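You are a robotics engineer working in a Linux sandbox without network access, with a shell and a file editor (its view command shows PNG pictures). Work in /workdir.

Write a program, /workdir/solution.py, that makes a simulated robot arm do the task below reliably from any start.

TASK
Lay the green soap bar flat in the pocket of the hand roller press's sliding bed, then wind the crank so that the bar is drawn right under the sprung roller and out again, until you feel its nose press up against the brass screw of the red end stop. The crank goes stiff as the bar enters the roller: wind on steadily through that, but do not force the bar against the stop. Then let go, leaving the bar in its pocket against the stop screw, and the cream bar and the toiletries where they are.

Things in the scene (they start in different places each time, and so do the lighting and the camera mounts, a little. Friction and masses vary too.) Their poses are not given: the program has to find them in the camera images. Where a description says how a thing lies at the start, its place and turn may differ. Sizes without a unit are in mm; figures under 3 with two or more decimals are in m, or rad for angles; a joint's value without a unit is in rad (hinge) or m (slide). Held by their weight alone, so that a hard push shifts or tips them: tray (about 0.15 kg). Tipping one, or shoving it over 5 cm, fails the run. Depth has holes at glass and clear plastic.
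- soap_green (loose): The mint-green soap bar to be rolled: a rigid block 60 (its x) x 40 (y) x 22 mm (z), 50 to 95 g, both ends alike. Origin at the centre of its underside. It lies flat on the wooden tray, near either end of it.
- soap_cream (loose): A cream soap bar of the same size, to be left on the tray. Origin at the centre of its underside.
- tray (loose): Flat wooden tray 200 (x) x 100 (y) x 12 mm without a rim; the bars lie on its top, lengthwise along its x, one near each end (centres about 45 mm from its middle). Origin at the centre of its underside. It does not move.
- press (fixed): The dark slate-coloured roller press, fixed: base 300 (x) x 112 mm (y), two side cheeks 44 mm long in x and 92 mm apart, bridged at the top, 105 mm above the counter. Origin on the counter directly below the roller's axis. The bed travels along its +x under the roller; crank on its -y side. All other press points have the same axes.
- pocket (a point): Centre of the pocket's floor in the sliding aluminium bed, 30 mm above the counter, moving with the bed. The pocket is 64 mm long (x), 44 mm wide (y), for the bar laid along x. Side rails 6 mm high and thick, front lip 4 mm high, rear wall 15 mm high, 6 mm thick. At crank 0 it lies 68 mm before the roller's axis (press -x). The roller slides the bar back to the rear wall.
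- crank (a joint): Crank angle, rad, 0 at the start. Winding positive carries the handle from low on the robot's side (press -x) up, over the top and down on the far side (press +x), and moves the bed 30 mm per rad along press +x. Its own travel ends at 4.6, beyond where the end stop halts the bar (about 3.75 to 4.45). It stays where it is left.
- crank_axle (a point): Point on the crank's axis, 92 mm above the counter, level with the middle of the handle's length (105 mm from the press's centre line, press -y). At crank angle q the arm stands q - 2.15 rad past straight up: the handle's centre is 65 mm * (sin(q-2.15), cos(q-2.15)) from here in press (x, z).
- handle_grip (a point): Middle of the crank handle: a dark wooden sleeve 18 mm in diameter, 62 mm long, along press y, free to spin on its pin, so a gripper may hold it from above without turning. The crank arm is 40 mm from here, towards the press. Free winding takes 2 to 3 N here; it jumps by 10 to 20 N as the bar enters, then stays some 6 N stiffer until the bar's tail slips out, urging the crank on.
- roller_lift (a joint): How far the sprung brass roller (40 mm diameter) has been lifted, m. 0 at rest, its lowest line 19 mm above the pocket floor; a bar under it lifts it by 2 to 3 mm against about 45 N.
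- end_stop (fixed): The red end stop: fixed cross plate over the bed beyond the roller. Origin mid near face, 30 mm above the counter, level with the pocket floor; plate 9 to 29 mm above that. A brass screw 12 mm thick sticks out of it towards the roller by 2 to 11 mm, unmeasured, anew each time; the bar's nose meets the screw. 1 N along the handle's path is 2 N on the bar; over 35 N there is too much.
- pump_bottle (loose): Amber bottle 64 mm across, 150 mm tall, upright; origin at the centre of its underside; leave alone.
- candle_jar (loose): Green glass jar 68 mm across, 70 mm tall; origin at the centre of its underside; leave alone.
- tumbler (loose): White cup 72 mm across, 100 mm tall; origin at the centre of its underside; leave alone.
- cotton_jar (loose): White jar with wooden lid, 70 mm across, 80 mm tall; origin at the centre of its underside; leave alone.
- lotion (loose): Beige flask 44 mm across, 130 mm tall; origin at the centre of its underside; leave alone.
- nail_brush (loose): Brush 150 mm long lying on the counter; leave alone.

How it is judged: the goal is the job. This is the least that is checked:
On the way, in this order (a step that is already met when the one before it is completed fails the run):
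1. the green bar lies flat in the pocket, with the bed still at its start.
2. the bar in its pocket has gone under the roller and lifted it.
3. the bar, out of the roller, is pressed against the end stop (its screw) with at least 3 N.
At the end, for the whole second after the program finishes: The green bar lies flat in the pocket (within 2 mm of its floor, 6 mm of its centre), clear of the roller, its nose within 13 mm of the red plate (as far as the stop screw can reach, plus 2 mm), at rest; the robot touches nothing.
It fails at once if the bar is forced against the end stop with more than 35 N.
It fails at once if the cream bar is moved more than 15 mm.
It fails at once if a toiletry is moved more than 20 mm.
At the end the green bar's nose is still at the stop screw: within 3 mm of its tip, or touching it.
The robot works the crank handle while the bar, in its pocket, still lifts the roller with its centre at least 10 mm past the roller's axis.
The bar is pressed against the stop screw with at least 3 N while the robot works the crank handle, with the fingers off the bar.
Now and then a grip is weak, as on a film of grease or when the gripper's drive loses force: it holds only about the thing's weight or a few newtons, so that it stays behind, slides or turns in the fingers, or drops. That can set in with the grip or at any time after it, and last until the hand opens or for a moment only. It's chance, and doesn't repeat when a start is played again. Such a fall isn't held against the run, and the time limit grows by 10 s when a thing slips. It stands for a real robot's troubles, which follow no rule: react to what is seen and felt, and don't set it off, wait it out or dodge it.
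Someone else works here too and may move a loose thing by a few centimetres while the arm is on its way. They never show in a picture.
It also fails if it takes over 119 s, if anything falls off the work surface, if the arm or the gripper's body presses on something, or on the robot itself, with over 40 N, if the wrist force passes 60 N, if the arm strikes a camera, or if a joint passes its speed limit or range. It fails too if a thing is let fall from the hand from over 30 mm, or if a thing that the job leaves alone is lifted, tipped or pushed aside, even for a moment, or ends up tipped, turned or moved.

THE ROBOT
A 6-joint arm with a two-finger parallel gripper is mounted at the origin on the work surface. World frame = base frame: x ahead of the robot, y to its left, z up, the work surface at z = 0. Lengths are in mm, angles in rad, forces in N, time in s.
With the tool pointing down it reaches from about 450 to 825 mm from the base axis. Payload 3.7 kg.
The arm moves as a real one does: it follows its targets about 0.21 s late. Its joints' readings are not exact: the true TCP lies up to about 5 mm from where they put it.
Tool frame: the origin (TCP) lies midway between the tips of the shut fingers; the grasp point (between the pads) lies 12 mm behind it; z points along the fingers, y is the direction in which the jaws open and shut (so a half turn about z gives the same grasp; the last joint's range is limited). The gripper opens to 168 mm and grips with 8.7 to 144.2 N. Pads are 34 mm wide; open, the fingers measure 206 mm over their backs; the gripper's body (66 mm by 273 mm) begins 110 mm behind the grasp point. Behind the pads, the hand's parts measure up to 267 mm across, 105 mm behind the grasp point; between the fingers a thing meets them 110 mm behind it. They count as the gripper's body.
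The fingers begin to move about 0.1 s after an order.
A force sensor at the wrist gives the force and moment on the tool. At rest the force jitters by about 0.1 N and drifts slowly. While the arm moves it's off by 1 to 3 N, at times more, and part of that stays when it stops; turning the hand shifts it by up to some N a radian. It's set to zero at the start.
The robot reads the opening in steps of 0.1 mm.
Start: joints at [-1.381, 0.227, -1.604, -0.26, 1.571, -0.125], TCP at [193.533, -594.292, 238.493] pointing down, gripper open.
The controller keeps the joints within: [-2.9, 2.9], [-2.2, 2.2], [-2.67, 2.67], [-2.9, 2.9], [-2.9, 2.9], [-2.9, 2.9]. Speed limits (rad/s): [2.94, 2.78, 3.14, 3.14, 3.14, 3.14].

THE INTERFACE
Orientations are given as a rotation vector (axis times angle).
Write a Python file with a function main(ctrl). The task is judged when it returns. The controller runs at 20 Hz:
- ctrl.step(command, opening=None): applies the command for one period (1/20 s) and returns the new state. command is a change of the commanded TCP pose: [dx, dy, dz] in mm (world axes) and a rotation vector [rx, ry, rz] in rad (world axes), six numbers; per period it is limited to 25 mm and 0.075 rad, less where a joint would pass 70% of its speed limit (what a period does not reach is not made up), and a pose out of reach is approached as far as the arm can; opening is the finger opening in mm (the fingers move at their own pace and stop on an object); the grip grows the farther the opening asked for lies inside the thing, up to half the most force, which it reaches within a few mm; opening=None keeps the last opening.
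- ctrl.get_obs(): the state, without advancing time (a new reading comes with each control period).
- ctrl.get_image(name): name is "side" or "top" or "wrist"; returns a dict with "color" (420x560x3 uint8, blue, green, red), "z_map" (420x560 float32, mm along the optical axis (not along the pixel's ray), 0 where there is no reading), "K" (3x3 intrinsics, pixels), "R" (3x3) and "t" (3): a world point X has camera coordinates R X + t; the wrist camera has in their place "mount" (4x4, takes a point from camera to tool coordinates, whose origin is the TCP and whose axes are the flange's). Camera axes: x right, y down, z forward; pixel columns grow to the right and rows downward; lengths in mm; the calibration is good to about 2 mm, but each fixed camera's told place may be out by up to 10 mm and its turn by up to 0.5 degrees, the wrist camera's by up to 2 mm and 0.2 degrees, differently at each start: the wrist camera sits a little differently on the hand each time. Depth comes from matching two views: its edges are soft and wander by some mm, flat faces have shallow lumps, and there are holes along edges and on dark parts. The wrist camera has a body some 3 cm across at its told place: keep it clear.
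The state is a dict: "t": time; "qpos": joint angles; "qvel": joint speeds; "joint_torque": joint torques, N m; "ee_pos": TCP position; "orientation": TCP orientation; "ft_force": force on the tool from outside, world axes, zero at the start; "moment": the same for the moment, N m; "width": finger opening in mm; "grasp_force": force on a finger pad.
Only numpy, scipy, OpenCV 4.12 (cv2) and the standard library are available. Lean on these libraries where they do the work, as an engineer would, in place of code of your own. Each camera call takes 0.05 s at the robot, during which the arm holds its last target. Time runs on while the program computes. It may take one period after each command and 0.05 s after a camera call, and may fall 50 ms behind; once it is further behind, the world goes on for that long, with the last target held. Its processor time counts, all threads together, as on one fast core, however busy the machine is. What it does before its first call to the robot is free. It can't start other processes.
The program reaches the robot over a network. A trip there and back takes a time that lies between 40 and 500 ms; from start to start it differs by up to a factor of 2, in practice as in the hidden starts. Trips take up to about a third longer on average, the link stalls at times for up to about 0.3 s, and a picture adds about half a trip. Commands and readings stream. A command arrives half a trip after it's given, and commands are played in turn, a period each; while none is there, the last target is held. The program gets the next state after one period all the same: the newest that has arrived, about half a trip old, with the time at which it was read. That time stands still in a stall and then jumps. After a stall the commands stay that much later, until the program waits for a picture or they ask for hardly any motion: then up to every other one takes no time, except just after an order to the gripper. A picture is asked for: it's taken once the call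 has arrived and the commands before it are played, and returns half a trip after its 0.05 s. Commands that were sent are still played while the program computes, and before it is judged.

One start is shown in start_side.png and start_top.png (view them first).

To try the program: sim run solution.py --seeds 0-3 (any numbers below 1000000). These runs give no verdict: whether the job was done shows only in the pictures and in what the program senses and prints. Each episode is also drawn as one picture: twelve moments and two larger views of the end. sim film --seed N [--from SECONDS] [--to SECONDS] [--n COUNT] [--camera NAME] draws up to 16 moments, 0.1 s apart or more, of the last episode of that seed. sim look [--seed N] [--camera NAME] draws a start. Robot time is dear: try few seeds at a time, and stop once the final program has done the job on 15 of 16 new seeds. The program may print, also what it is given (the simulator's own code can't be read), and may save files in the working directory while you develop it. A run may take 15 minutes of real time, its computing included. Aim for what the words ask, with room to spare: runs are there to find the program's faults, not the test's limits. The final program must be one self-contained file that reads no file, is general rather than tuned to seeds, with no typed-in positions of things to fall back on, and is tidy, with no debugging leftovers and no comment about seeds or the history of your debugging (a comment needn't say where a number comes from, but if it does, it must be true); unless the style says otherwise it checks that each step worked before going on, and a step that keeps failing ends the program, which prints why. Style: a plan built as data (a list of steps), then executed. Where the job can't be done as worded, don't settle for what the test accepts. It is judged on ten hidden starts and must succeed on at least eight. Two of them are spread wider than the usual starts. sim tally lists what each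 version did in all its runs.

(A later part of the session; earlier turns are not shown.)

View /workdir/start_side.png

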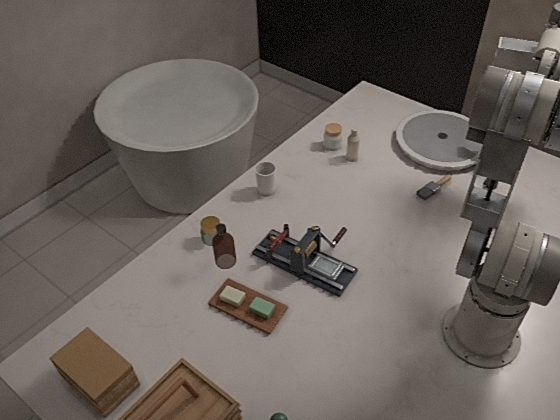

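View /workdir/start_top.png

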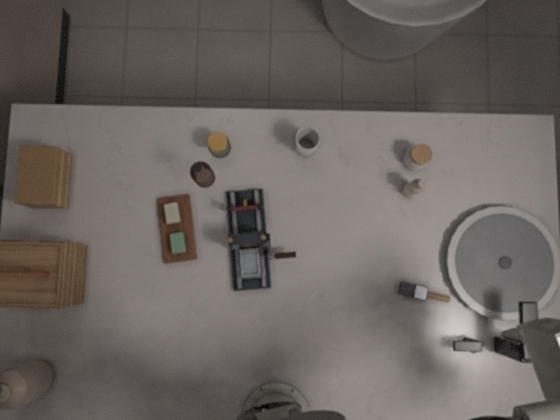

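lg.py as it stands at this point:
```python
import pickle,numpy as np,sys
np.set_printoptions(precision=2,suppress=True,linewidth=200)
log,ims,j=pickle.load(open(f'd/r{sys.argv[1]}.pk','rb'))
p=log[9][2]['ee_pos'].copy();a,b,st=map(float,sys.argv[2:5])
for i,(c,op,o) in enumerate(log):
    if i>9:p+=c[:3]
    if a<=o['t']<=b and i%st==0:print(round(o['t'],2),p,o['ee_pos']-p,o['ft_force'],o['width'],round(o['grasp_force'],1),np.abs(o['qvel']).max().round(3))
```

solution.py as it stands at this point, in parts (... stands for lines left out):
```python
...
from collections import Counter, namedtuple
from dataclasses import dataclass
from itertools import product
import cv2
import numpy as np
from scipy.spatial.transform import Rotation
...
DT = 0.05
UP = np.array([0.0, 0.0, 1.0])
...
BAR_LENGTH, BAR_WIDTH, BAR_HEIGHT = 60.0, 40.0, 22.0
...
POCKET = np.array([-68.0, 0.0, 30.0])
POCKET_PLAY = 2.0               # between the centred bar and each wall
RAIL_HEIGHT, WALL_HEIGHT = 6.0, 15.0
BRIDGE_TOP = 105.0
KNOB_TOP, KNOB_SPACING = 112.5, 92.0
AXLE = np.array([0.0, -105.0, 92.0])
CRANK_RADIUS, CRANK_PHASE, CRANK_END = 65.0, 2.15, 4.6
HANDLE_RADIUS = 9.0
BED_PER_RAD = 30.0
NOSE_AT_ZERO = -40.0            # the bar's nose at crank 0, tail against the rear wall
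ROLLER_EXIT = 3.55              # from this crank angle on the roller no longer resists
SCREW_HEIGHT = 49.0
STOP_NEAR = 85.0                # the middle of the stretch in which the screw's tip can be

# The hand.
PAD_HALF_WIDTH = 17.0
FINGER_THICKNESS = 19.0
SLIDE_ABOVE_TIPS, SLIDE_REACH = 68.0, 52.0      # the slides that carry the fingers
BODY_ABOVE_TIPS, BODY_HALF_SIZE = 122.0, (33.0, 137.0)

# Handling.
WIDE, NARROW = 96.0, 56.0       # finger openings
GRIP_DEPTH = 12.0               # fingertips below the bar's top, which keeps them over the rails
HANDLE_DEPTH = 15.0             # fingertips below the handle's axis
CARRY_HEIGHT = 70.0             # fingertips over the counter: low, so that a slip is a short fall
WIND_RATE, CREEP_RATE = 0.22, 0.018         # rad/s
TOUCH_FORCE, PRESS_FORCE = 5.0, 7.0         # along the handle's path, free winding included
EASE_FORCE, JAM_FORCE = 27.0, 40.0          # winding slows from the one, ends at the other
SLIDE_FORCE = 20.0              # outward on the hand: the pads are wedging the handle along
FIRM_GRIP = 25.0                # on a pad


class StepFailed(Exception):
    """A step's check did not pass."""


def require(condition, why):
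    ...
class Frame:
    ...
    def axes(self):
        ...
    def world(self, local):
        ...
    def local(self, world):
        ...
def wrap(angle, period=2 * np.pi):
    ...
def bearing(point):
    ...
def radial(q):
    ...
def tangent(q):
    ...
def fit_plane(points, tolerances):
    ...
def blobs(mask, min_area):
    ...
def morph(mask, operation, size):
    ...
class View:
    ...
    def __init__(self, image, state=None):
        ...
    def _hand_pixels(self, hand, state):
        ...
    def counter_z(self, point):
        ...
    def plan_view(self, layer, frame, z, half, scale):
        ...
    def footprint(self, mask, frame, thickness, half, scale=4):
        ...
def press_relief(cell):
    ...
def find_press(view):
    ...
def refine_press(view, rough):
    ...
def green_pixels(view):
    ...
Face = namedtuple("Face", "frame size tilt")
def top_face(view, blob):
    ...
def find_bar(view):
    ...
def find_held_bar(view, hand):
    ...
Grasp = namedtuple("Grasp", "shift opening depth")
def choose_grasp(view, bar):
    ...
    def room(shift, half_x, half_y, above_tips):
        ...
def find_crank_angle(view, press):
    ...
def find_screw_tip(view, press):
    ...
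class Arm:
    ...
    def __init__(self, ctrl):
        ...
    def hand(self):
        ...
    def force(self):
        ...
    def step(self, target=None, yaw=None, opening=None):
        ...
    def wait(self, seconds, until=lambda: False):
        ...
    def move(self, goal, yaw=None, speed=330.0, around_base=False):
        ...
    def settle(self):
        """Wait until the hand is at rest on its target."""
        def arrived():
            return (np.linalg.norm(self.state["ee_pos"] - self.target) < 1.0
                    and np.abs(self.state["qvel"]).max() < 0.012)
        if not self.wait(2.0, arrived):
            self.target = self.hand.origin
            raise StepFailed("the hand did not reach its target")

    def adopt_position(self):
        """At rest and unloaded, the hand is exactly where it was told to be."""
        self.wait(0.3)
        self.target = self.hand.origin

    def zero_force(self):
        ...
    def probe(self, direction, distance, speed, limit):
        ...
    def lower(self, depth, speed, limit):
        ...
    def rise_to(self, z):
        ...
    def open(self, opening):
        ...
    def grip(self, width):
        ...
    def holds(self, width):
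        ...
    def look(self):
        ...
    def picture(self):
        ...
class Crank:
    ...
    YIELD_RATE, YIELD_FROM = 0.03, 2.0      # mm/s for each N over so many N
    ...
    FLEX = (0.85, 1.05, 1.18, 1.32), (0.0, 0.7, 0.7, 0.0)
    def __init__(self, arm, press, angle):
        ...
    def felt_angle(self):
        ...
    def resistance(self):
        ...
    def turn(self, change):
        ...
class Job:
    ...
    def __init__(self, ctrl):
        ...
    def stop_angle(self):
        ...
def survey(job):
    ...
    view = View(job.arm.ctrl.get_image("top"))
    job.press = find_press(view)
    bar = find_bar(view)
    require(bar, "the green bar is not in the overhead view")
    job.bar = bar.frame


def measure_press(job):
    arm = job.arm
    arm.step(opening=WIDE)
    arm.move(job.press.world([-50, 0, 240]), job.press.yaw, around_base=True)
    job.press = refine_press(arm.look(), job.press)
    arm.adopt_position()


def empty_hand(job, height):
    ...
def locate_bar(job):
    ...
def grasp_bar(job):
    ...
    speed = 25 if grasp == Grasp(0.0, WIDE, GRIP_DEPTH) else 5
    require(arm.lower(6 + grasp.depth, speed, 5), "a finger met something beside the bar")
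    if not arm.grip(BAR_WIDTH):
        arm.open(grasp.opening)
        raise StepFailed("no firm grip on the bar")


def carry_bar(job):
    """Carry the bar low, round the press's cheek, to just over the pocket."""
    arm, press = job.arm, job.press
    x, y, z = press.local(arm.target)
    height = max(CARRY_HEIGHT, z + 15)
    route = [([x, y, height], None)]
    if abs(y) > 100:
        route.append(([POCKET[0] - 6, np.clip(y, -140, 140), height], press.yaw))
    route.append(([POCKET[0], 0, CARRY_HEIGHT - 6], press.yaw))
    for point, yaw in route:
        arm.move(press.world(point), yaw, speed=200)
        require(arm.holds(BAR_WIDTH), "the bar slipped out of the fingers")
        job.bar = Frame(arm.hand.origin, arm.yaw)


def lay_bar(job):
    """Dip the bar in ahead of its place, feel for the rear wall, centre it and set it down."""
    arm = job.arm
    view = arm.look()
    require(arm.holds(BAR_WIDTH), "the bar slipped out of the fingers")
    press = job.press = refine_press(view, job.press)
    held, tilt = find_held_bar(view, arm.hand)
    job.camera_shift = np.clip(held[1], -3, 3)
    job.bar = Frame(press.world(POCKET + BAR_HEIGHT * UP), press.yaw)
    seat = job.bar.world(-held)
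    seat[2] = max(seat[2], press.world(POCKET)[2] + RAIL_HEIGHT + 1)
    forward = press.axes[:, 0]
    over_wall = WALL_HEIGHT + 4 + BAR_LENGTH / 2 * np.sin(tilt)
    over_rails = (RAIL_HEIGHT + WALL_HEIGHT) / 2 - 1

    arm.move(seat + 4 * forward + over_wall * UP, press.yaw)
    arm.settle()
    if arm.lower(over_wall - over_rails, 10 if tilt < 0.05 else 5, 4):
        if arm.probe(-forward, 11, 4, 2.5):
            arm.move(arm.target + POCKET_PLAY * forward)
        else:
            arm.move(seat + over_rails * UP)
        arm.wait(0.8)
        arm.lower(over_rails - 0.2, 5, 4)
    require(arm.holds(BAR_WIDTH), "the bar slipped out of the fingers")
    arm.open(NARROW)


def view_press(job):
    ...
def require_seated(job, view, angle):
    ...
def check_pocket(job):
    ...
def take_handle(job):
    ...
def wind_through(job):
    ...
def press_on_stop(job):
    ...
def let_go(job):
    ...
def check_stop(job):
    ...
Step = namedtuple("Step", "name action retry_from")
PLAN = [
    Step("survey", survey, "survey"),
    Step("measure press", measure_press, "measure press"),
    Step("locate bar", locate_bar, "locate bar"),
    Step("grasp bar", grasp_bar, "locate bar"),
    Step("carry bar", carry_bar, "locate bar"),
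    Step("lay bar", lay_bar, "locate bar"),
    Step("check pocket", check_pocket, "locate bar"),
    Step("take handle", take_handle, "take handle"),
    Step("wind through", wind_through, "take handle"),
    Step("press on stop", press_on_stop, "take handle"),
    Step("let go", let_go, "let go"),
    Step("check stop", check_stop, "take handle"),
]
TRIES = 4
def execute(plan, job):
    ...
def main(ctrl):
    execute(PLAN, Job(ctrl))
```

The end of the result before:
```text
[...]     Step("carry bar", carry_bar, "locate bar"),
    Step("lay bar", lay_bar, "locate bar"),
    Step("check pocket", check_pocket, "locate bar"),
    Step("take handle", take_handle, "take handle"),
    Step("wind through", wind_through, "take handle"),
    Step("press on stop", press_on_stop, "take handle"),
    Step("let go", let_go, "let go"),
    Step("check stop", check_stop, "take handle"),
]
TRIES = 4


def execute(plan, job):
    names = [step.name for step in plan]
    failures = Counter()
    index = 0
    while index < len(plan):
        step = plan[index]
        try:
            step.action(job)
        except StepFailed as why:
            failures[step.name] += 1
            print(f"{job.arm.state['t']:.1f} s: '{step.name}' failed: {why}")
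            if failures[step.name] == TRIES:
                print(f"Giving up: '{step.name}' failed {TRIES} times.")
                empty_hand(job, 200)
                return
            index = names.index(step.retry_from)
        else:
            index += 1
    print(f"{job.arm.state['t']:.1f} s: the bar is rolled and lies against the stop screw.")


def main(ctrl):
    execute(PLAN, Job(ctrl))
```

```bash
cd /workdir; sed -i 's/self\.rays/rays/g' solution.py; python3 - <<'E'
s=open('solution.py').read()
s=s.replace("def measure_press(job):\n",'def measure_press(job):\n    """Measure the press with the wrist camera on the way to the tray."""\n').replace("carriers","slides")
open('solution.py','w').write(s)
import glob,pickle
from solution import *
for f in glob.glob('d/r*.pk'):
    _,ims,_=pickle.load(open(f,'rb'));v=View(ims[0]);b=find_bar(v)
    m=np.linalg.norm(v.points-b.frame.origin,axis=2)<12
    print(np.round([np.median(v.green[m]/v.red[m]),np.median(v.green[m]/v.blue[m]),*b.size],2),end=' ')
E
echo; sim run solution.py --seeds 100-107
```

```text
[ 1.23  1.15 54.   34.5 ] [ 1.23  1.15 53.07 34.09] [ 1.24  1.14 52.03 38.3 ] [ 1.23  1.14 51.26 36.13] [ 1.26  1.14 54.77 38.67] [ 1.22  1.16 49.97 31.77] [ 1.22  1.12 52.42 36.17] [ 1.26  1.13 54.93 36.16] [ 1.23  1.18 53.87 36.92] [ 1.19  1.11 52.71 34.72] [ 1.25  1.16 55.86 34.65] [ 1.18  1.09 49.4  34.36] [ 1.23  1.11 53.81 36.97] [ 1.2   1.11 53.55 34.49] [ 1.22  1.14 52.65 33.36] [ 1.23  1.12 55.99 37.07] [ 1.24  1.15 55.85 37.27] [ 1.23  1.14 55.57 36.84] [ 1.18  1.13 49.92 32.23] [ 1.23  1.11 49.52 34.52] [ 1.2   1.13 53.8  34.56] [ 1.2   1.08 49.69 33.85] 
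seed 100: ran (74.45 s, 0.1 s of it while the program computed)
  peaks (forces smoothed over 0.04 s; joint_speed as a share of its limit): {'wrist_N': 32.26, 'joint_speed': 0.41}
  printed:
    Felt the stop: 8.3 N at the handle.
    72.9 s: the bar is rolled and lies against the stop screw.
seed 101: ran (74.75 s, 0.1 s of it while the program computed)
  peaks (forces smoothed over 0.04 s; joint_speed as a share of its limit): {'wrist_N': 21.1, 'joint_speed': 0.4}
  printed:
    Felt the stop: 10.1 N at the handle.
    73.1 s: the bar is rolled and lies against the stop screw.
seed 102: ran (74.48 s, 0.07 s of it while the program computed)
  peaks (forces smoothed over 0.04 s; joint_speed as a share of its limit): {'wrist_N': 20.07, 'joint_speed': 0.4}
  printed:
    Felt the stop: 10.0 N at the handle.
    73.0 s: the bar is rolled and lies against the stop screw.
seed 103: ran (93.21 s, 0.14 s of it while the program computed)
  peaks (forces smoothed over 0.04 s; joint_speed as a share of its limit): {'wrist_N': 38.16, 'joint_speed': 0.38}
  printed:
    20.5 s: 'lay bar' failed: the hand did not reach its target
    Felt the stop: 9.4 N at the handle.
    91.7 s: the bar is rolled and lies against the stop screw.
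seed 104: ran (74.93 s, 0.05 s of it while the program computed)
  peaks (forces smoothed over 0.04 s; joint_speed as a share of its limit): {'wrist_N': 30.44, 'joint_speed': 0.41}
  printed:
    Felt the stop: 10.1 N at the handle.
    73.3 s: the bar is rolled and lies against the stop screw.
seed 105: ran (71.54 s, 0.16 s of it while the program computed)
  peaks (forces smoothed over 0.04 s; joint_speed as a share of its limit): {'wrist_N': 31.95, 'joint_speed': 0.4}
  printed:
    Felt the stop: 8.5 N at the handle.
    70.0 s: the bar is rolled and lies against the stop screw.
seed 106: ran (73.26 s, 0.1 s of it while the program computed)
  peaks (forces smoothed over 0.04 s; joint_speed as a share of its limit): {'wrist_N': 32.04, 'joint_speed': 0.39}
  printed:
    Felt the stop: 7.4 N at the handle.
    71.7 s: the bar is rolled and lies against the stop screw.
seed 107: ran (75.66 s, 0.08 s of it while the program computed)
  peaks (forces smoothed over 0.04 s; joint_speed as a share of its limit): {'wrist_N': 32.61, 'joint_speed': 0.39}
  printed:
    Felt the stop: 8.9 N at the handle.
    74.0 s: the bar is rolled and lies against the stop screw.
seed 100 drawn, picture: /workdir/pics/film_41_100.png
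seed 101 drawn, picture: /workdir/pics/film_41_101.png
seed 102 drawn, picture: /workdir/pics/film_41_102.png
seed 103 drawn, picture: /workdir/pics/film_41_103.png
seed 104 drawn, picture: /workdir/pics/film_41_104.png
seed 105 drawn, picture: /workdir/pics/film_41_105.png
seed 106 drawn, picture: /workdir/pics/film_41_106.png
seed 107 drawn, picture: /workdir/pics/film_41_107.png
8 run
```

```bash
cd /workdir; sim film --seed 103 --from 15 --to 24 --n 16 --camera wrist; sim film --seed 103 --from 16 --to 22 --n 6 --camera side; ls -t pics | head -3
```

View /workdir/pics/part_2_103.png

View /workdir/pics/part_3_103.png

```text
picture: /workdir/pics/part_2_103.png
picture: /workdir/pics/part_3_103.png
part_3_103.png
part_2_103.png
film_41_107.png
```

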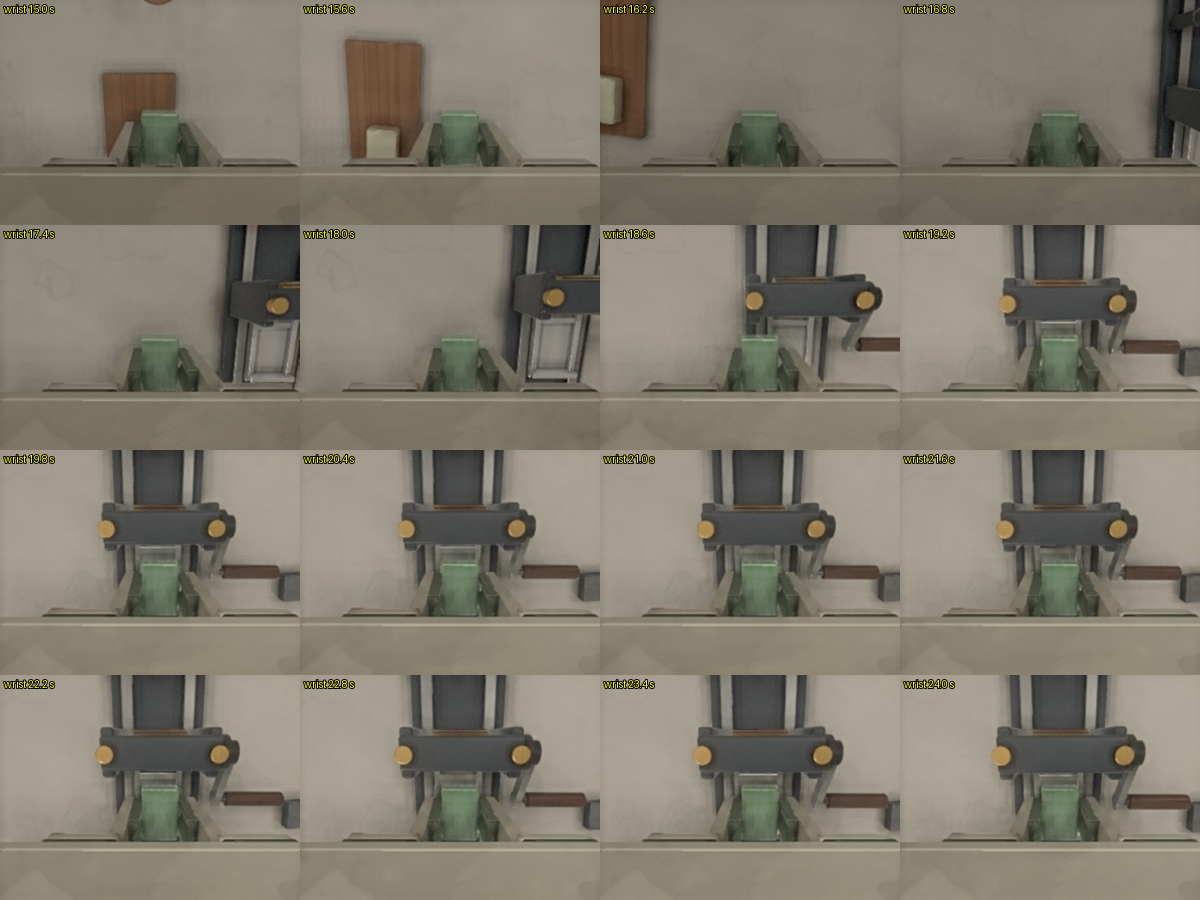

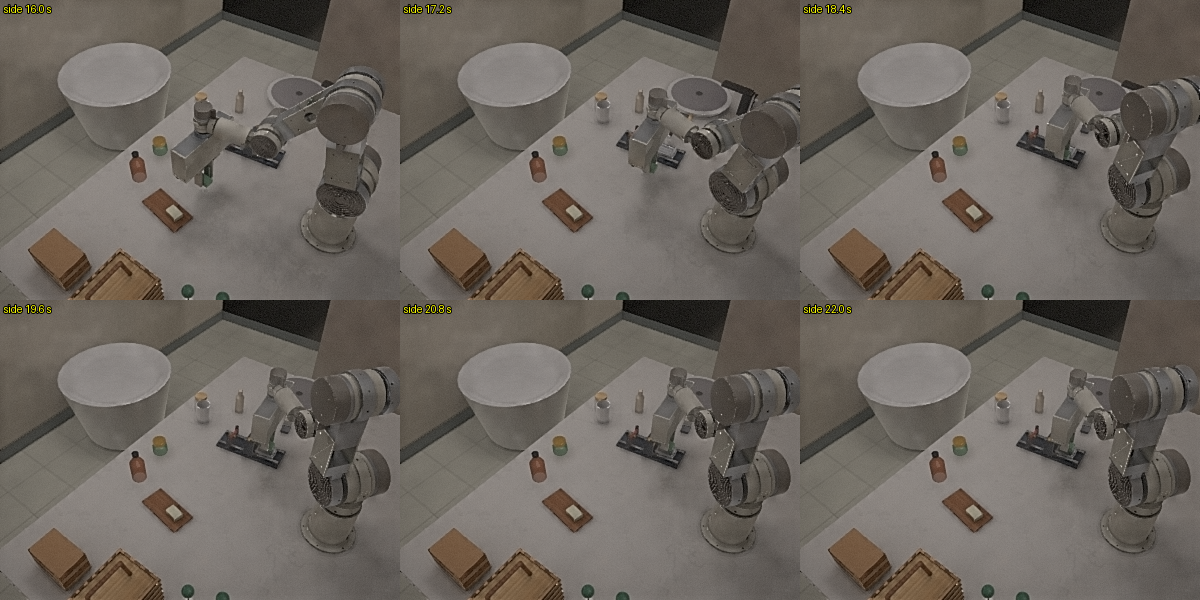

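```bash
cd /workdir; python3 - <<'E'
s=open('solution.py').read().replace("    execute(PLAN, Job(ctrl))","    ctrl.job=Job(ctrl);execute(PLAN[:6], ctrl.job)")
open('dev.py','w').write(s+open('hook.py').read())
E
sim run dev.py --seeds 103 | tee o.txt; n=$(grep saved o.txt | awk '{print $2}'); sed -i 's/,np.abs(o\[.qvel.\]).max().round(3))/,o["qpos"])/' lg.py; python3 lg.py $n 13 21.5 5
```

```text
seed 103: ran (34.27 s, 0.12 s of it while the program computed)
  peaks (forces smoothed over 0.04 s; joint_speed as a share of its limit): {'wrist_N': 2.88, 'joint_speed': 0.24}
  printed:
    32.8 s: the bar is rolled and lies against the stop screw.
    saved 88903
seed 103 drawn, picture: /workdir/pics/film_42_103.png
1 run
13.07 [591.3  295.62  25.89] [ 0.09 -0.19  0.56] [-0.05  0.4  -0.15] 48.18 0.0 [ 0.35  0.65 -1.74 -0.81  1.57  0.55]
13.27 [591.3  295.62  25.89] [ 0.11 -0.2   0.56] [-0.28  0.5   0.64] 39.565999999999995 72.0 [ 0.35  0.65 -1.74 -0.81  1.57  0.55]
13.57 [591.3  295.62  30.46] [ 0.1  -0.2  -4.01] [-0.17  0.49  0.62] 39.565999999999995 72.0 [ 0.35  0.65 -1.74 -0.81  1.57  0.55]
13.79 [591.3  295.62  63.9 ] [  0.11  -0.2  -37.45] [-0.1   0.55  0.51] 39.565999999999995 72.0 [ 0.35  0.65 -1.74 -0.81  1.57  0.55]
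14.05 [590.8  294.83  73.77] [ -1.6   -0.21 -39.03] [-1.39  0.82 -3.65] 39.565999999999995 72.0 [ 0.35  0.63 -1.73 -0.78  1.57  0.55]
14.32 [585.24 286.06  73.77] [ 7.63  9.88 -4.1 ] [-0.05  1.14  1.25] 39.565999999999995 72.0 [ 0.35  0.56 -1.72 -0.71  1.57  0.55]
14.56 [573.8  268.02  73.77] [16.36 25.41 -0.39] [ 0.45  0.53 -1.51] 39.565999999999995 72.0 [ 0.34  0.55 -1.72 -0.7   1.57  0.55]
14.81 [557.11 241.69  73.77] [25.78 40.77 -0.3 ] [ 0.12  0.7  -1.41] 39.565999999999995 72.0 [ 0.33  0.52 -1.76 -0.71  1.57  0.52]
15.06 [536.07 208.52  73.77] [34.84 54.48  0.45] [ 1.2   0.63 -1.38] 39.565999999999995 72.0 [ 0.31  0.47 -1.84 -0.74  1.57  0.48]
15.32 [511.85 170.32  73.77] [41.16 64.22  0.56] [-0.41  0.58 -1.11] 39.565999999999995 72.0 [ 0.27  0.41 -1.94 -0.78  1.57  0.42]
15.57 [485.77 129.18  73.77] [44.97 69.94  0.71] [-1.59  1.52 -0.36] 39.858 26.6 [ 0.22  0.33 -2.06 -0.82  1.57  0.34]
15.78 [459.24  87.35  73.77] [52.02 80.87  0.8 ] [ 0.67  0.26 -1.08] 39.858 24.9 [ 0.17  0.26 -2.16 -0.85  1.57  0.26]
16.07 [433.73  47.12  73.77] [46.31 71.66  0.92] [-0.32  0.2  -2.14] 39.858 24.9 [ 0.08  0.16 -2.3  -0.89  1.57  0.13]
16.3 [410.64  10.69  73.77] [45.71 70.65  0.99] [ 0.45  0.54 -1.63] 39.858 24.9 [ 0.01  0.07 -2.4  -0.9   1.57  0.02]
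16.57 [391.21 -19.94  73.77] [38.44 59.03  1.09] [-0.16 -0.27 -0.97] 39.858 24.9 [-0.09 -0.02 -2.5  -0.91  1.57 -0.12]
16.82 [376.53 -43.1   73.77] [31.12 46.82  1.42] [ 0.25  0.05 -1.35] 39.858 24.9 [-0.18 -0.1  -2.57 -0.9   1.57 -0.25]
17.07 [367.38 -57.53  73.77] [21.69 32.11  1.4 ] [-0.59  0.36 -1.25] 39.858 24.9 [-0.27 -0.17 -2.62 -0.89  1.57 -0.36]
17.28 [364.27 -62.42  73.77] [12.6  17.93  1.36] [-0.44 -0.11 -0.8 ] 39.858 24.9 [-0.32 -0.21 -2.65 -0.88  1.57 -0.43]
17.56 [366.91 -77.92  73.1 ] [ 0.76 19.33  1.68] [-0.62  0.28 -0.98] 39.858 24.9 [-0.37 -0.24 -2.67 -0.86  1.57 -0.49]
17.79 [ 373.64 -117.44   71.38] [-7.06 53.75  4.09] [ 0.09  0.78 -0.46] 39.858 24.9 [-0.38 -0.24 -2.67 -0.86  1.57 -0.51]
18.05 [ 381.45 -163.27   69.39] [-13.01  79.47   3.97] [-0.02  1.18 -0.91] 39.858 24.9 [-0.43 -0.21 -2.65 -0.87  1.57 -0.56]
18.15 [ 386.82 -194.85   68.02] [-15.64  96.24   4.84] [-0.88  0.36 -0.59] 39.858 24.9 [-0.46 -0.18 -2.64 -0.88  1.57 -0.59]
18.56 [ 387.8  -200.56   67.77] [-7.78 41.6   0.91] [ 0.1  -0.76 -1.26] 39.858 24.9 [-0.59 -0.06 -2.56 -0.92  1.57 -0.71]
18.77 [ 387.8  -200.56   67.77] [-1.83 22.66  3.25] [-0.02  0.82 -0.1 ] 39.858 24.9 [-0.62 -0.03 -2.52 -0.93  1.57 -0.74]
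19.05 [ 387.8  -200.56   67.77] [-0.07  2.44  0.34] [-0.8  -0.47 -1.36] 39.858 24.9 [-0.65  0.02 -2.49 -0.93  1.57 -0.78]
19.3 [ 387.8  -200.56   67.77] [1.18 0.24 1.44] [-0.17  0.67 -0.82] 39.858 24.9 [-0.66  0.02 -2.49 -0.93  1.57 -0.78]
19.57 [ 387.8  -200.56   67.77] [ 1.01 -0.1   1.09] [-0.5   0.46 -0.84] 39.858 24.9 [-0.66  0.02 -2.49 -0.93  1.57 -0.78]
19.79 [ 387.8  -200.56   67.77] [ 0.91 -0.29  1.03] [-0.21  0.45 -0.92] 39.858 24.9 [-0.66  0.02 -2.48 -0.93  1.57 -0.78]
20.03 [ 387.8  -200.56   67.77] [ 0.89 -0.32  1.01] [-0.29  0.55 -1.13] 39.858 24.9 [-0.66  0.02 -2.48 -0.93  1.57 -0.78]
20.68 [ 391.92 -199.43   63.02] [-3.24 -1.46  5.76] [-0.29  0.45 -0.95] 39.858 24.9 [-0.66  0.02 -2.48 -0.93  1.57 -0.78]
20.93 [ 392.63 -199.24   62.2 ] [-3.53 -1.96  6.55] [-0.52  0.39 -0.81] 39.858 24.9 [-0.66  0.02 -2.48 -0.94  1.57 -0.78]
21.2 [ 392.63 -199.24   62.2 ] [-0.47 -0.13  0.43] [-0.03  0.67 -1.92] 39.858 24.9 [-0.65  0.05 -2.48 -0.96  1.57 -0.78]
21.46 [ 392.63 -199.24   61.2 ] [ 0.73 -0.42  1.95] [-0.08  0.24 -1.16] 39.858 24.9 [-0.65  0.05 -2.48 -0.96  1.57 -0.78]
```

```bash
cd /workdir; python3 - <<'E'
s=open('solution.py').read()
a=s.index("def carry_bar");b=s.index("def lay_bar")
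s=s[:a]+'''def carry_bar(job):
    """Carry the bar to the pocket: low round the press's cheek or, lacking reach, over it."""
    arm, press = job.arm, job.press
    x, y, z = press.local(arm.target)
    height = max(CARRY_HEIGHT, z + 15)
    end = [POCKET[0], 0, CARRY_HEIGHT - 6]
    route = [[x, y, height], end]
    if abs(y) > 100:
        route.insert(1, [POCKET[0] - 6, np.clip(y, -140, 140), height])
    corners = press.world(route)
    path = np.linspace(corners[:-1], corners[1:], 20)
    cramped = np.linalg.norm(path[..., :2], axis=2).min() < INNER_REACH
    if cramped:
        corners = press.world([[x, y, KNOB_TOP + 25], [*end[:2], KNOB_TOP + 25], end])
    for index, corner in enumerate(corners):
        arm.move(corner, press.yaw if index else None, speed=200, around_base=cramped)
        require(arm.holds(BAR_WIDTH), "the bar slipped out of the fingers")
        job.bar = Frame(arm.hand.origin, arm.yaw)


'''+s[b:]
s=s.replace("FIRM_GRIP = 25.0 ","FIRM_GRIP = 50.0 ").replace("# The hand.\n","# The robot.\nINNER_REACH = 385.0             # low down and nearer the base than this, the elbow nears its limit\n")
s=s.replace('''            self.target = self.hand.origin
            raise StepFailed("the hand did not reach its target")
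''','''            miss = np.linalg.norm(self.hand.origin - self.target)
            self.adopt_position()
            require(miss < 4, "the hand did not reach its target")
''')
open('solution.py','w').write(s)
E
awk 'length>100' solution.py; sim run solution.py --seeds 103; sim run solution.py --seeds 200-207
```

```text
seed 103: ran (101.78 s, 0.21 s of it while the program computed)
  peaks (forces smoothed over 0.04 s; joint_speed as a share of its limit): {'wrist_N': 21.61, 'joint_speed': 0.38}
  printed:
    34.0 s: 'check pocket' failed: the bar does not lie flat in the pocket
    Felt the stop: 9.7 N at the handle.
    100.3 s: the bar is rolled and lies against the stop screw.
seed 103 drawn, picture: /workdir/pics/film_43_103.png
1 run
seed 200: ran (73.69 s, 0.07 s of it while the program computed)
  peaks (forces smoothed over 0.04 s; joint_speed as a share of its limit): {'wrist_N': 22.83, 'joint_speed': 0.4}
  printed:
    Felt the stop: 9.1 N at the handle.
    72.1 s: the bar is rolled and lies against the stop screw.
seed 201: ran (69.51 s, 0.1 s of it while the program computed)
  peaks (forces smoothed over 0.04 s; joint_speed as a share of its limit): {'wrist_N': 21.83, 'joint_speed': 0.39}
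  printed:
    Felt the stop: 8.8 N at the handle.
    68.0 s: the bar is rolled and lies against the stop screw.
seed 202: ran (71.49 s, 0.07 s of it while the program computed)
  peaks (forces smoothed over 0.04 s; joint_speed as a share of its limit): {'wrist_N': 25.99, 'joint_speed': 0.39}
  printed:
    Felt the stop: 8.8 N at the handle.
    70.0 s: the bar is rolled and lies against the stop screw.
seed 203: ran (82.53 s, 0.07 s of it while the program computed)
  peaks (forces smoothed over 0.04 s; joint_speed as a share of its limit): {'wrist_N': 34.77, 'joint_speed': 0.4}
  printed:
    15.2 s: 'grasp bar' failed: no firm grip on the bar
    Felt the stop: 9.7 N at the handle.
    81.0 s: the bar is rolled and lies against the stop screw.
seed 204: ran (71.07 s, 0.07 s of it while the program computed)
  peaks (forces smoothed over 0.04 s; joint_speed as a share of its limit): {'wrist_N': 30.2, 'joint_speed': 0.41}
  printed:
    Felt the stop: 10.3 N at the handle.
    69.4 s: the bar is rolled and lies against the stop screw.
seed 205: ran (73.59 s, 0.08 s of it while the program computed)
  peaks (forces smoothed over 0.04 s; joint_speed as a share of its limit): {'wrist_N': 20.43, 'joint_speed': 0.4}
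  printed:
    Felt the stop: 9.1 N at the handle.
    72.0 s: the bar is rolled and lies against the stop screw.
seed 206: ran (82.24 s, 0.08 s of it while the program computed)
  peaks (forces smoothed over 0.04 s; joint_speed as a share of its limit): {'wrist_N': 36.44, 'joint_speed': 0.4}
  printed:
    15.6 s: 'grasp bar' failed: no firm grip on the bar
    Felt the stop: 8.6 N at the handle.
    80.8 s: the bar is rolled and lies against the stop screw.
seed 207: ran (70.0 s)
  peaks (forces smoothed over 0.04 s; joint_speed as a share of its limit): {'wrist_N': 21.63, 'joint_speed': 0.38}
  printed:
    Felt the stop: 7.9 N at the handle.
    68.5 s: the bar is rolled and lies against the stop screw.
seed 200 drawn, picture: /workdir/pics/film_51_200.png
seed 201 drawn, picture: /workdir/pics/film_51_201.png
seed 202 drawn, picture: /workdir/pics/film_51_202.png
seed 203 drawn, picture: /workdir/pics/film_51_203.png
seed 204 drawn, picture: /workdir/pics/film_51_204.png
seed 205 drawn, picture: /workdir/pics/film_51_205.png
seed 206 drawn, picture: /workdir/pics/film_51_206.png
seed 207 drawn, picture: /workdir/pics/film_51_207.png
8 run
```

```bash
cd /workdir; sim film --seed 103 --from 17 --to 35 --n 16 --camera wrist; cp pics/$(ls -t pics | head -1) m.png
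```

View /workdir/m.png

```text
picture: /workdir/pics/part_4_103.png
```

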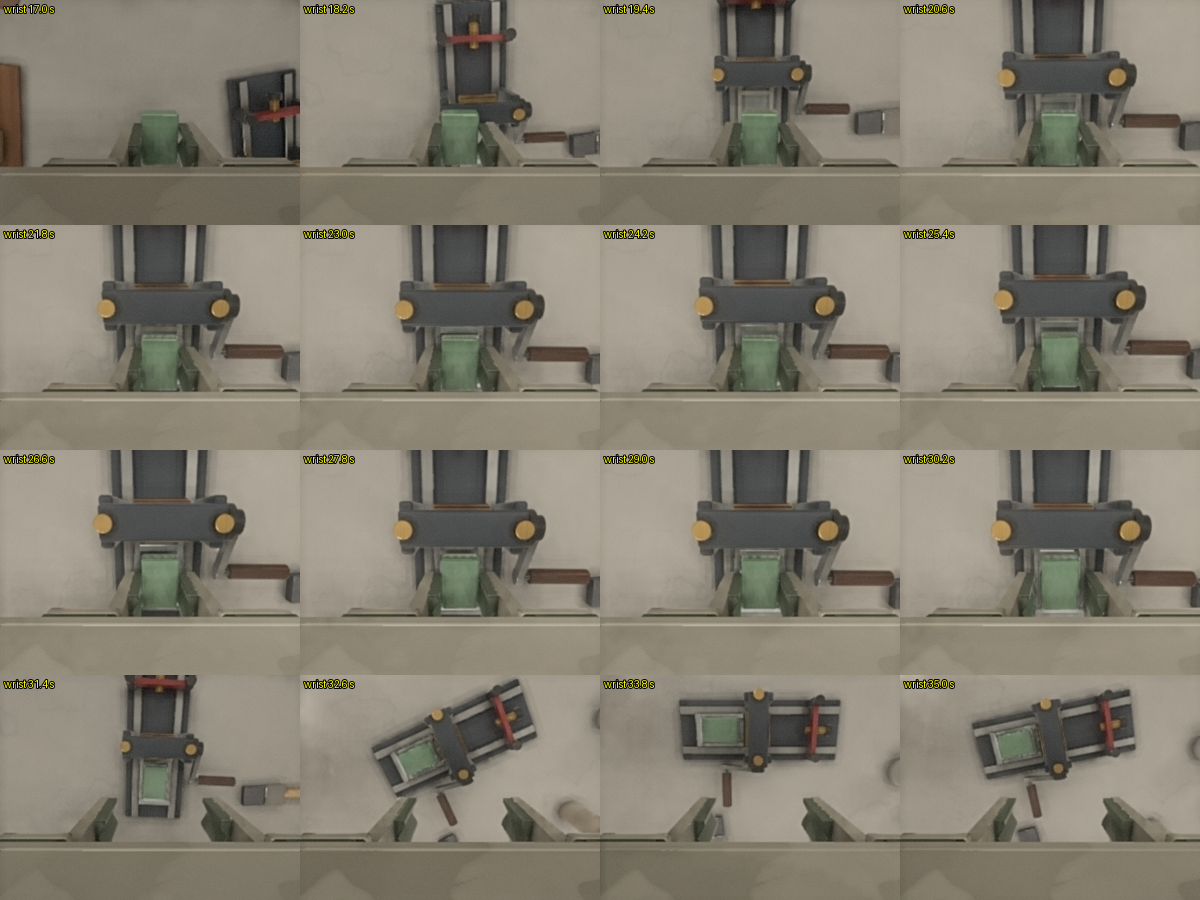

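```bash
cd /workdir; sim run solution.py --seeds 208-215 | grep -v drawn; python3 - <<'E'
import cv2,glob,numpy as np
im=[cv2.resize(cv2.imread(glob.glob(f'pics/film_*_{s}.png')[0])[675:],(900,338)) for s in range(200,216)]
for k in(0,1):cv2.imwrite(f'e{k}.png',np.vstack([np.hstack(im[i:i+2]) for i in range(8*k,8*k+8,2)]))
E
sim tally | tail -30
```

View /workdir/e0.png

View /workdir/e1.png

```text
seed 208: ran (70.04 s, 0.1 s of it while the program computed)
  peaks (forces smoothed over 0.04 s; joint_speed as a share of its limit): {'wrist_N': 23.17, 'joint_speed': 0.4}
  printed:
    Felt the stop: 7.7 N at the handle.
    68.6 s: the bar is rolled and lies against the stop screw.
seed 209: ran (66.31 s, 0.1 s of it while the program computed)
  peaks (forces smoothed over 0.04 s; joint_speed as a share of its limit): {'wrist_N': 22.65, 'joint_speed': 0.41}
  printed:
    Felt the stop: 8.5 N at the handle.
    64.8 s: the bar is rolled and lies against the stop screw.
seed 210: ran (70.29 s, 0.07 s of it while the program computed)
  peaks (forces smoothed over 0.04 s; joint_speed as a share of its limit): {'wrist_N': 32.55, 'joint_speed': 0.39}
  printed:
    Felt the stop: 9.5 N at the handle.
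    68.8 s: the bar is rolled and lies against the stop screw.
seed 211: ran (66.93 s, 0.05 s of it while the program computed)
  peaks (forces smoothed over 0.04 s; joint_speed as a share of its limit): {'wrist_N': 21.68, 'joint_speed': 0.39}
  printed:
    Felt the stop: 7.5 N at the handle.
    65.4 s: the bar is rolled and lies against the stop screw.
seed 212: ran (73.87 s, 0.1 s of it while the program computed)
  peaks (forces smoothed over 0.04 s; joint_speed as a share of its limit): {'wrist_N': 22.27, 'joint_speed': 0.39}
  printed:
    Felt the stop: 9.1 N at the handle.
    72.3 s: the bar is rolled and lies against the stop screw.
seed 213: ran (75.03 s, 0.08 s of it while the program computed)
  peaks (forces smoothed over 0.04 s; joint_speed as a share of its limit): {'wrist_N': 23.13, 'joint_speed': 0.4}
  printed:
    Felt the stop: 8.8 N at the handle.
    73.4 s: the bar is rolled and lies against the stop screw.
seed 214: ran (80.43 s, 0.09 s of it while the program computed)
  peaks (forces smoothed over 0.04 s; joint_speed as a share of its limit): {'wrist_N': 21.31, 'joint_speed': 0.38}
  printed:
    15.2 s: 'grasp bar' failed: no firm grip on the bar
    Felt the stop: 9.3 N at the handle.
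    78.8 s: the bar is rolled and lies against the stop screw.
seed 215: ran (83.59 s, 0.15 s of it while the program computed)
  peaks (forces smoothed over 0.04 s; joint_speed as a share of its limit): {'wrist_N': 22.24, 'joint_speed': 0.38}
  printed:
    16.0 s: 'grasp bar' failed: no firm grip on the bar
    Felt the stop: 9.3 N at the handle.
    82.0 s: the bar is rolled and lies against the stop screw.
8 run
versions 1-5: 8 runs
version 6, dev.py: 2 runs, on seeds 1-2; peak wrist force 39 N, highest fall 6 mm, largest shift of a thing to be left alone 0 mm
version 7, dev.py: 6 runs, on seeds 2-7; peak wrist force 49 N, highest fall 4 mm, largest shift of a thing to be left alone 0 mm
version 8, dev.py: 6 runs, on seeds 2-3,8-11; peak wrist force 41 N, highest fall 0 mm, largest shift of a thing to be left alone 0 mm
version 9, dev.py: 6 runs, on seeds 12-17; peak wrist force 32 N, highest fall 0 mm, largest shift of a thing to be left alone 0 mm
version 10, fA.py: 1 runs, on seeds 18; peak wrist force 21 N, highest fall 18 mm, largest shift of a thing to be left alone 0 mm
version 11, fB.py: 1 runs, on seeds 19; peak wrist force 60 N, highest fall 21 mm, largest shift of a thing to be left alone 1 mm
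version 12, fC.py: 1 runs, on seeds 20; peak wrist force 52 N, highest fall 4 mm, largest shift of a thing to be left alone 0 mm
version 13, fB.py: 1 runs, on seeds 19; peak wrist force 4 N, highest fall 18 mm, largest shift of a thing to be left alone 1 mm
version 14, fC.py: 1 runs, on seeds 21; peak wrist force 52 N, highest fall 7 mm, largest shift of a thing to be left alone 0 mm
version 15, solution.py: 8 runs, on seeds 100-107; peak wrist force 38 N, highest fall 0 mm, largest shift of a thing to be left alone 0 mm
version 16, dev.py: 1 runs, on seeds 103; peak wrist force 3 N, highest fall 0 mm, largest shift of a thing to be left alone 0 mm
version 17, solution.py as it stands: 17 runs, on seeds 103,200-215; peak wrist force 36 N, highest fall 0 mm, largest shift of a thing to be left alone 0 mm
```

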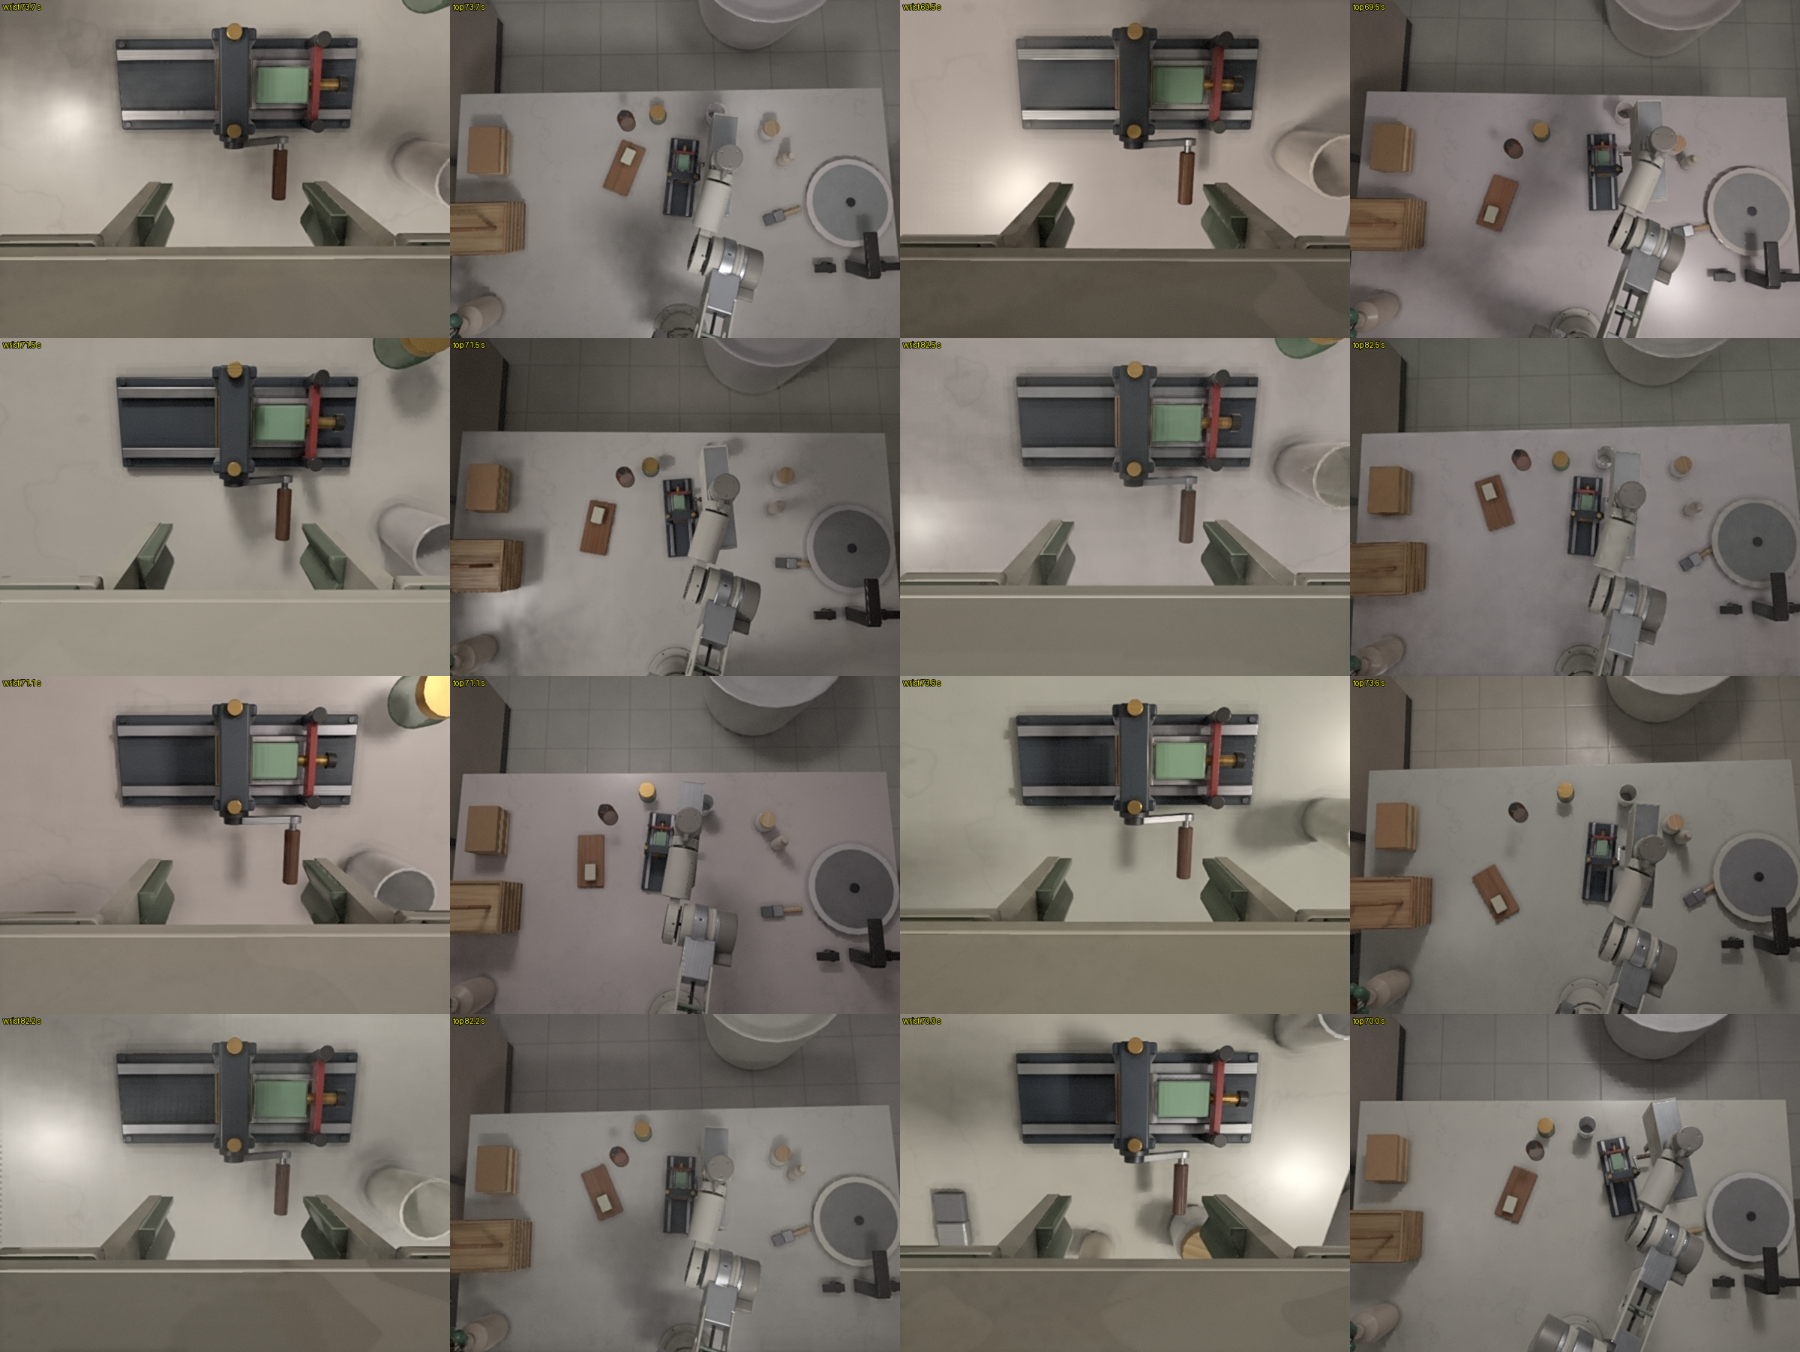

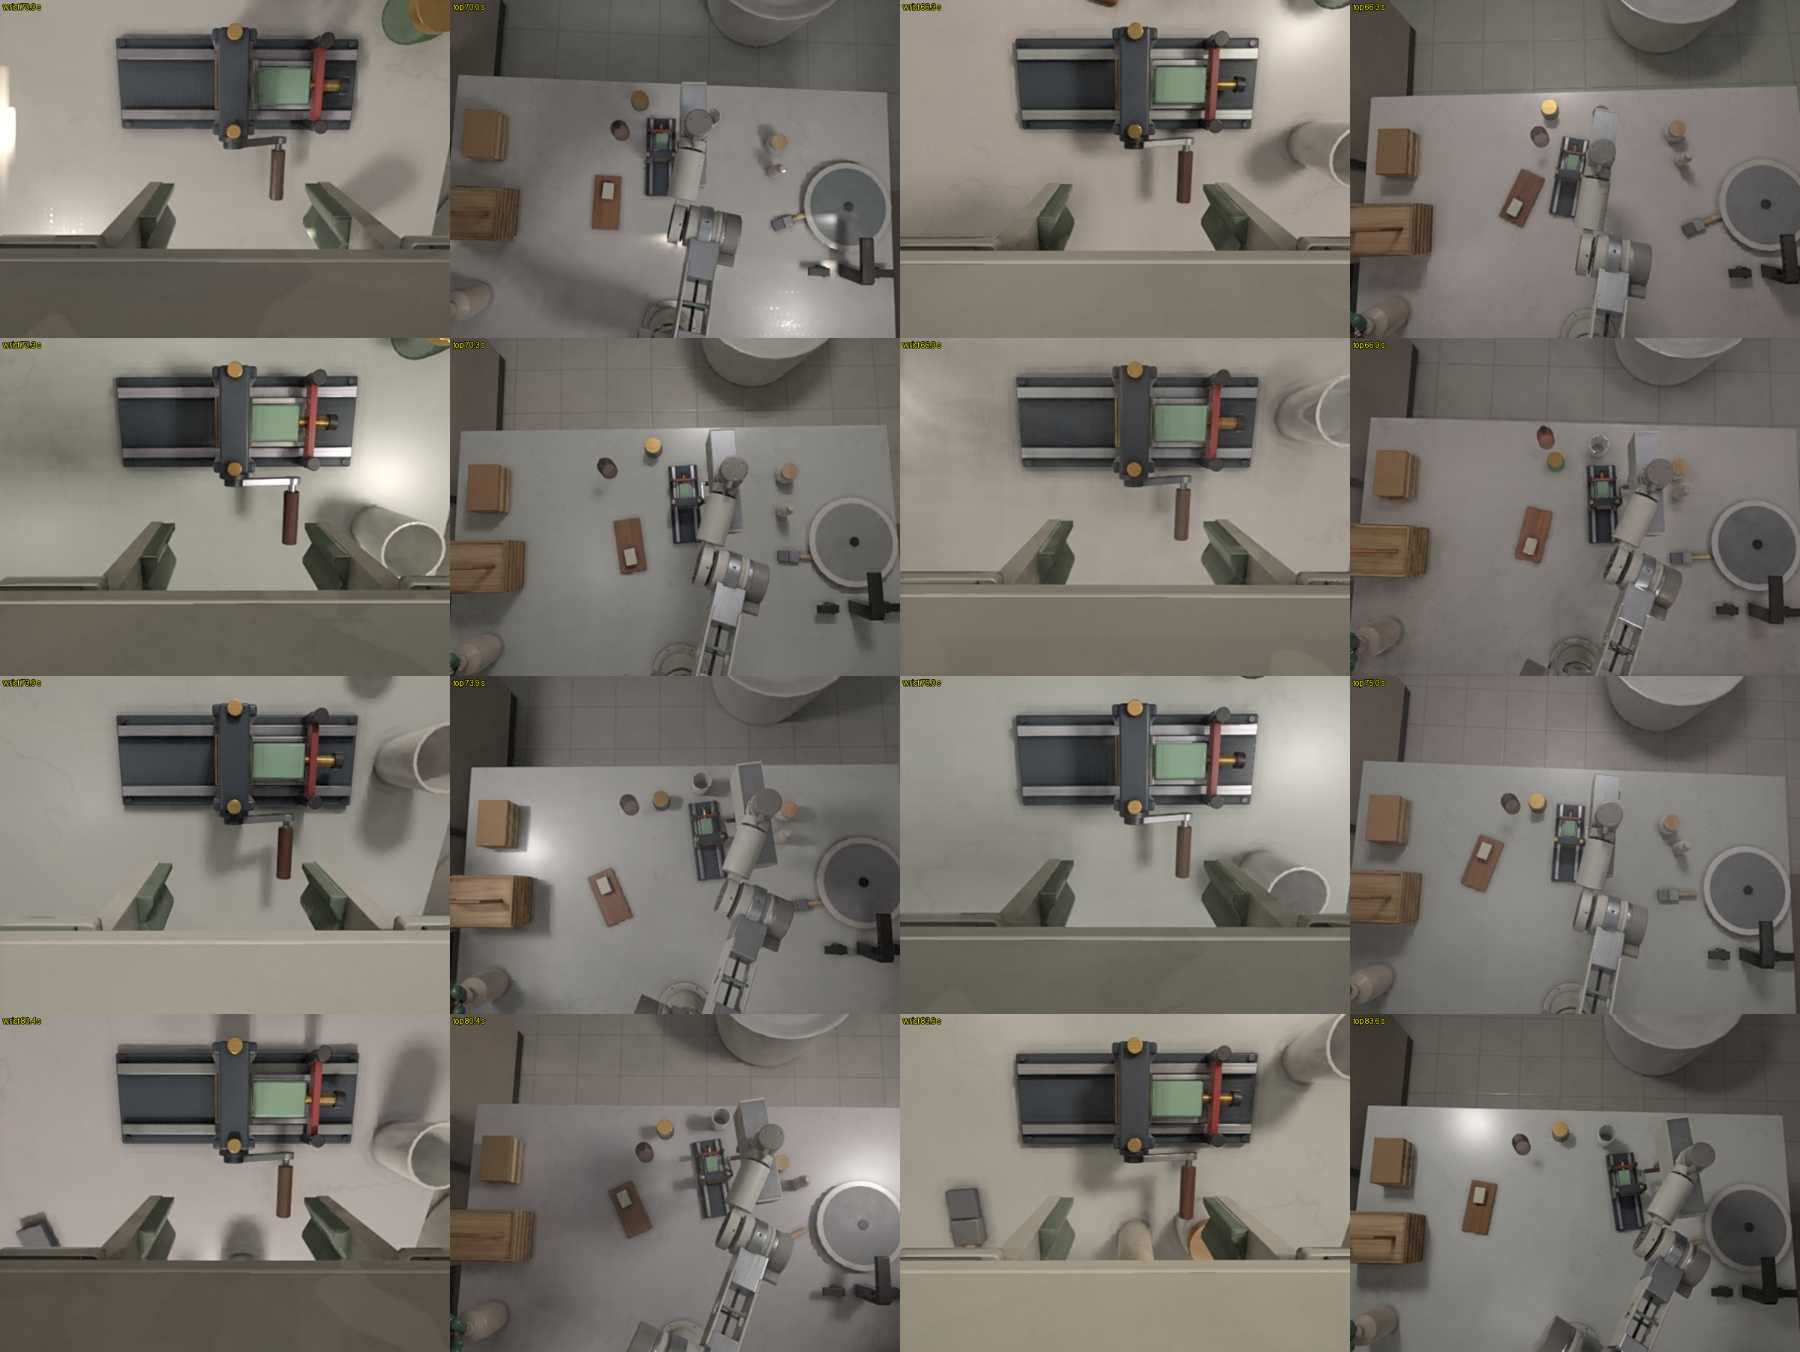

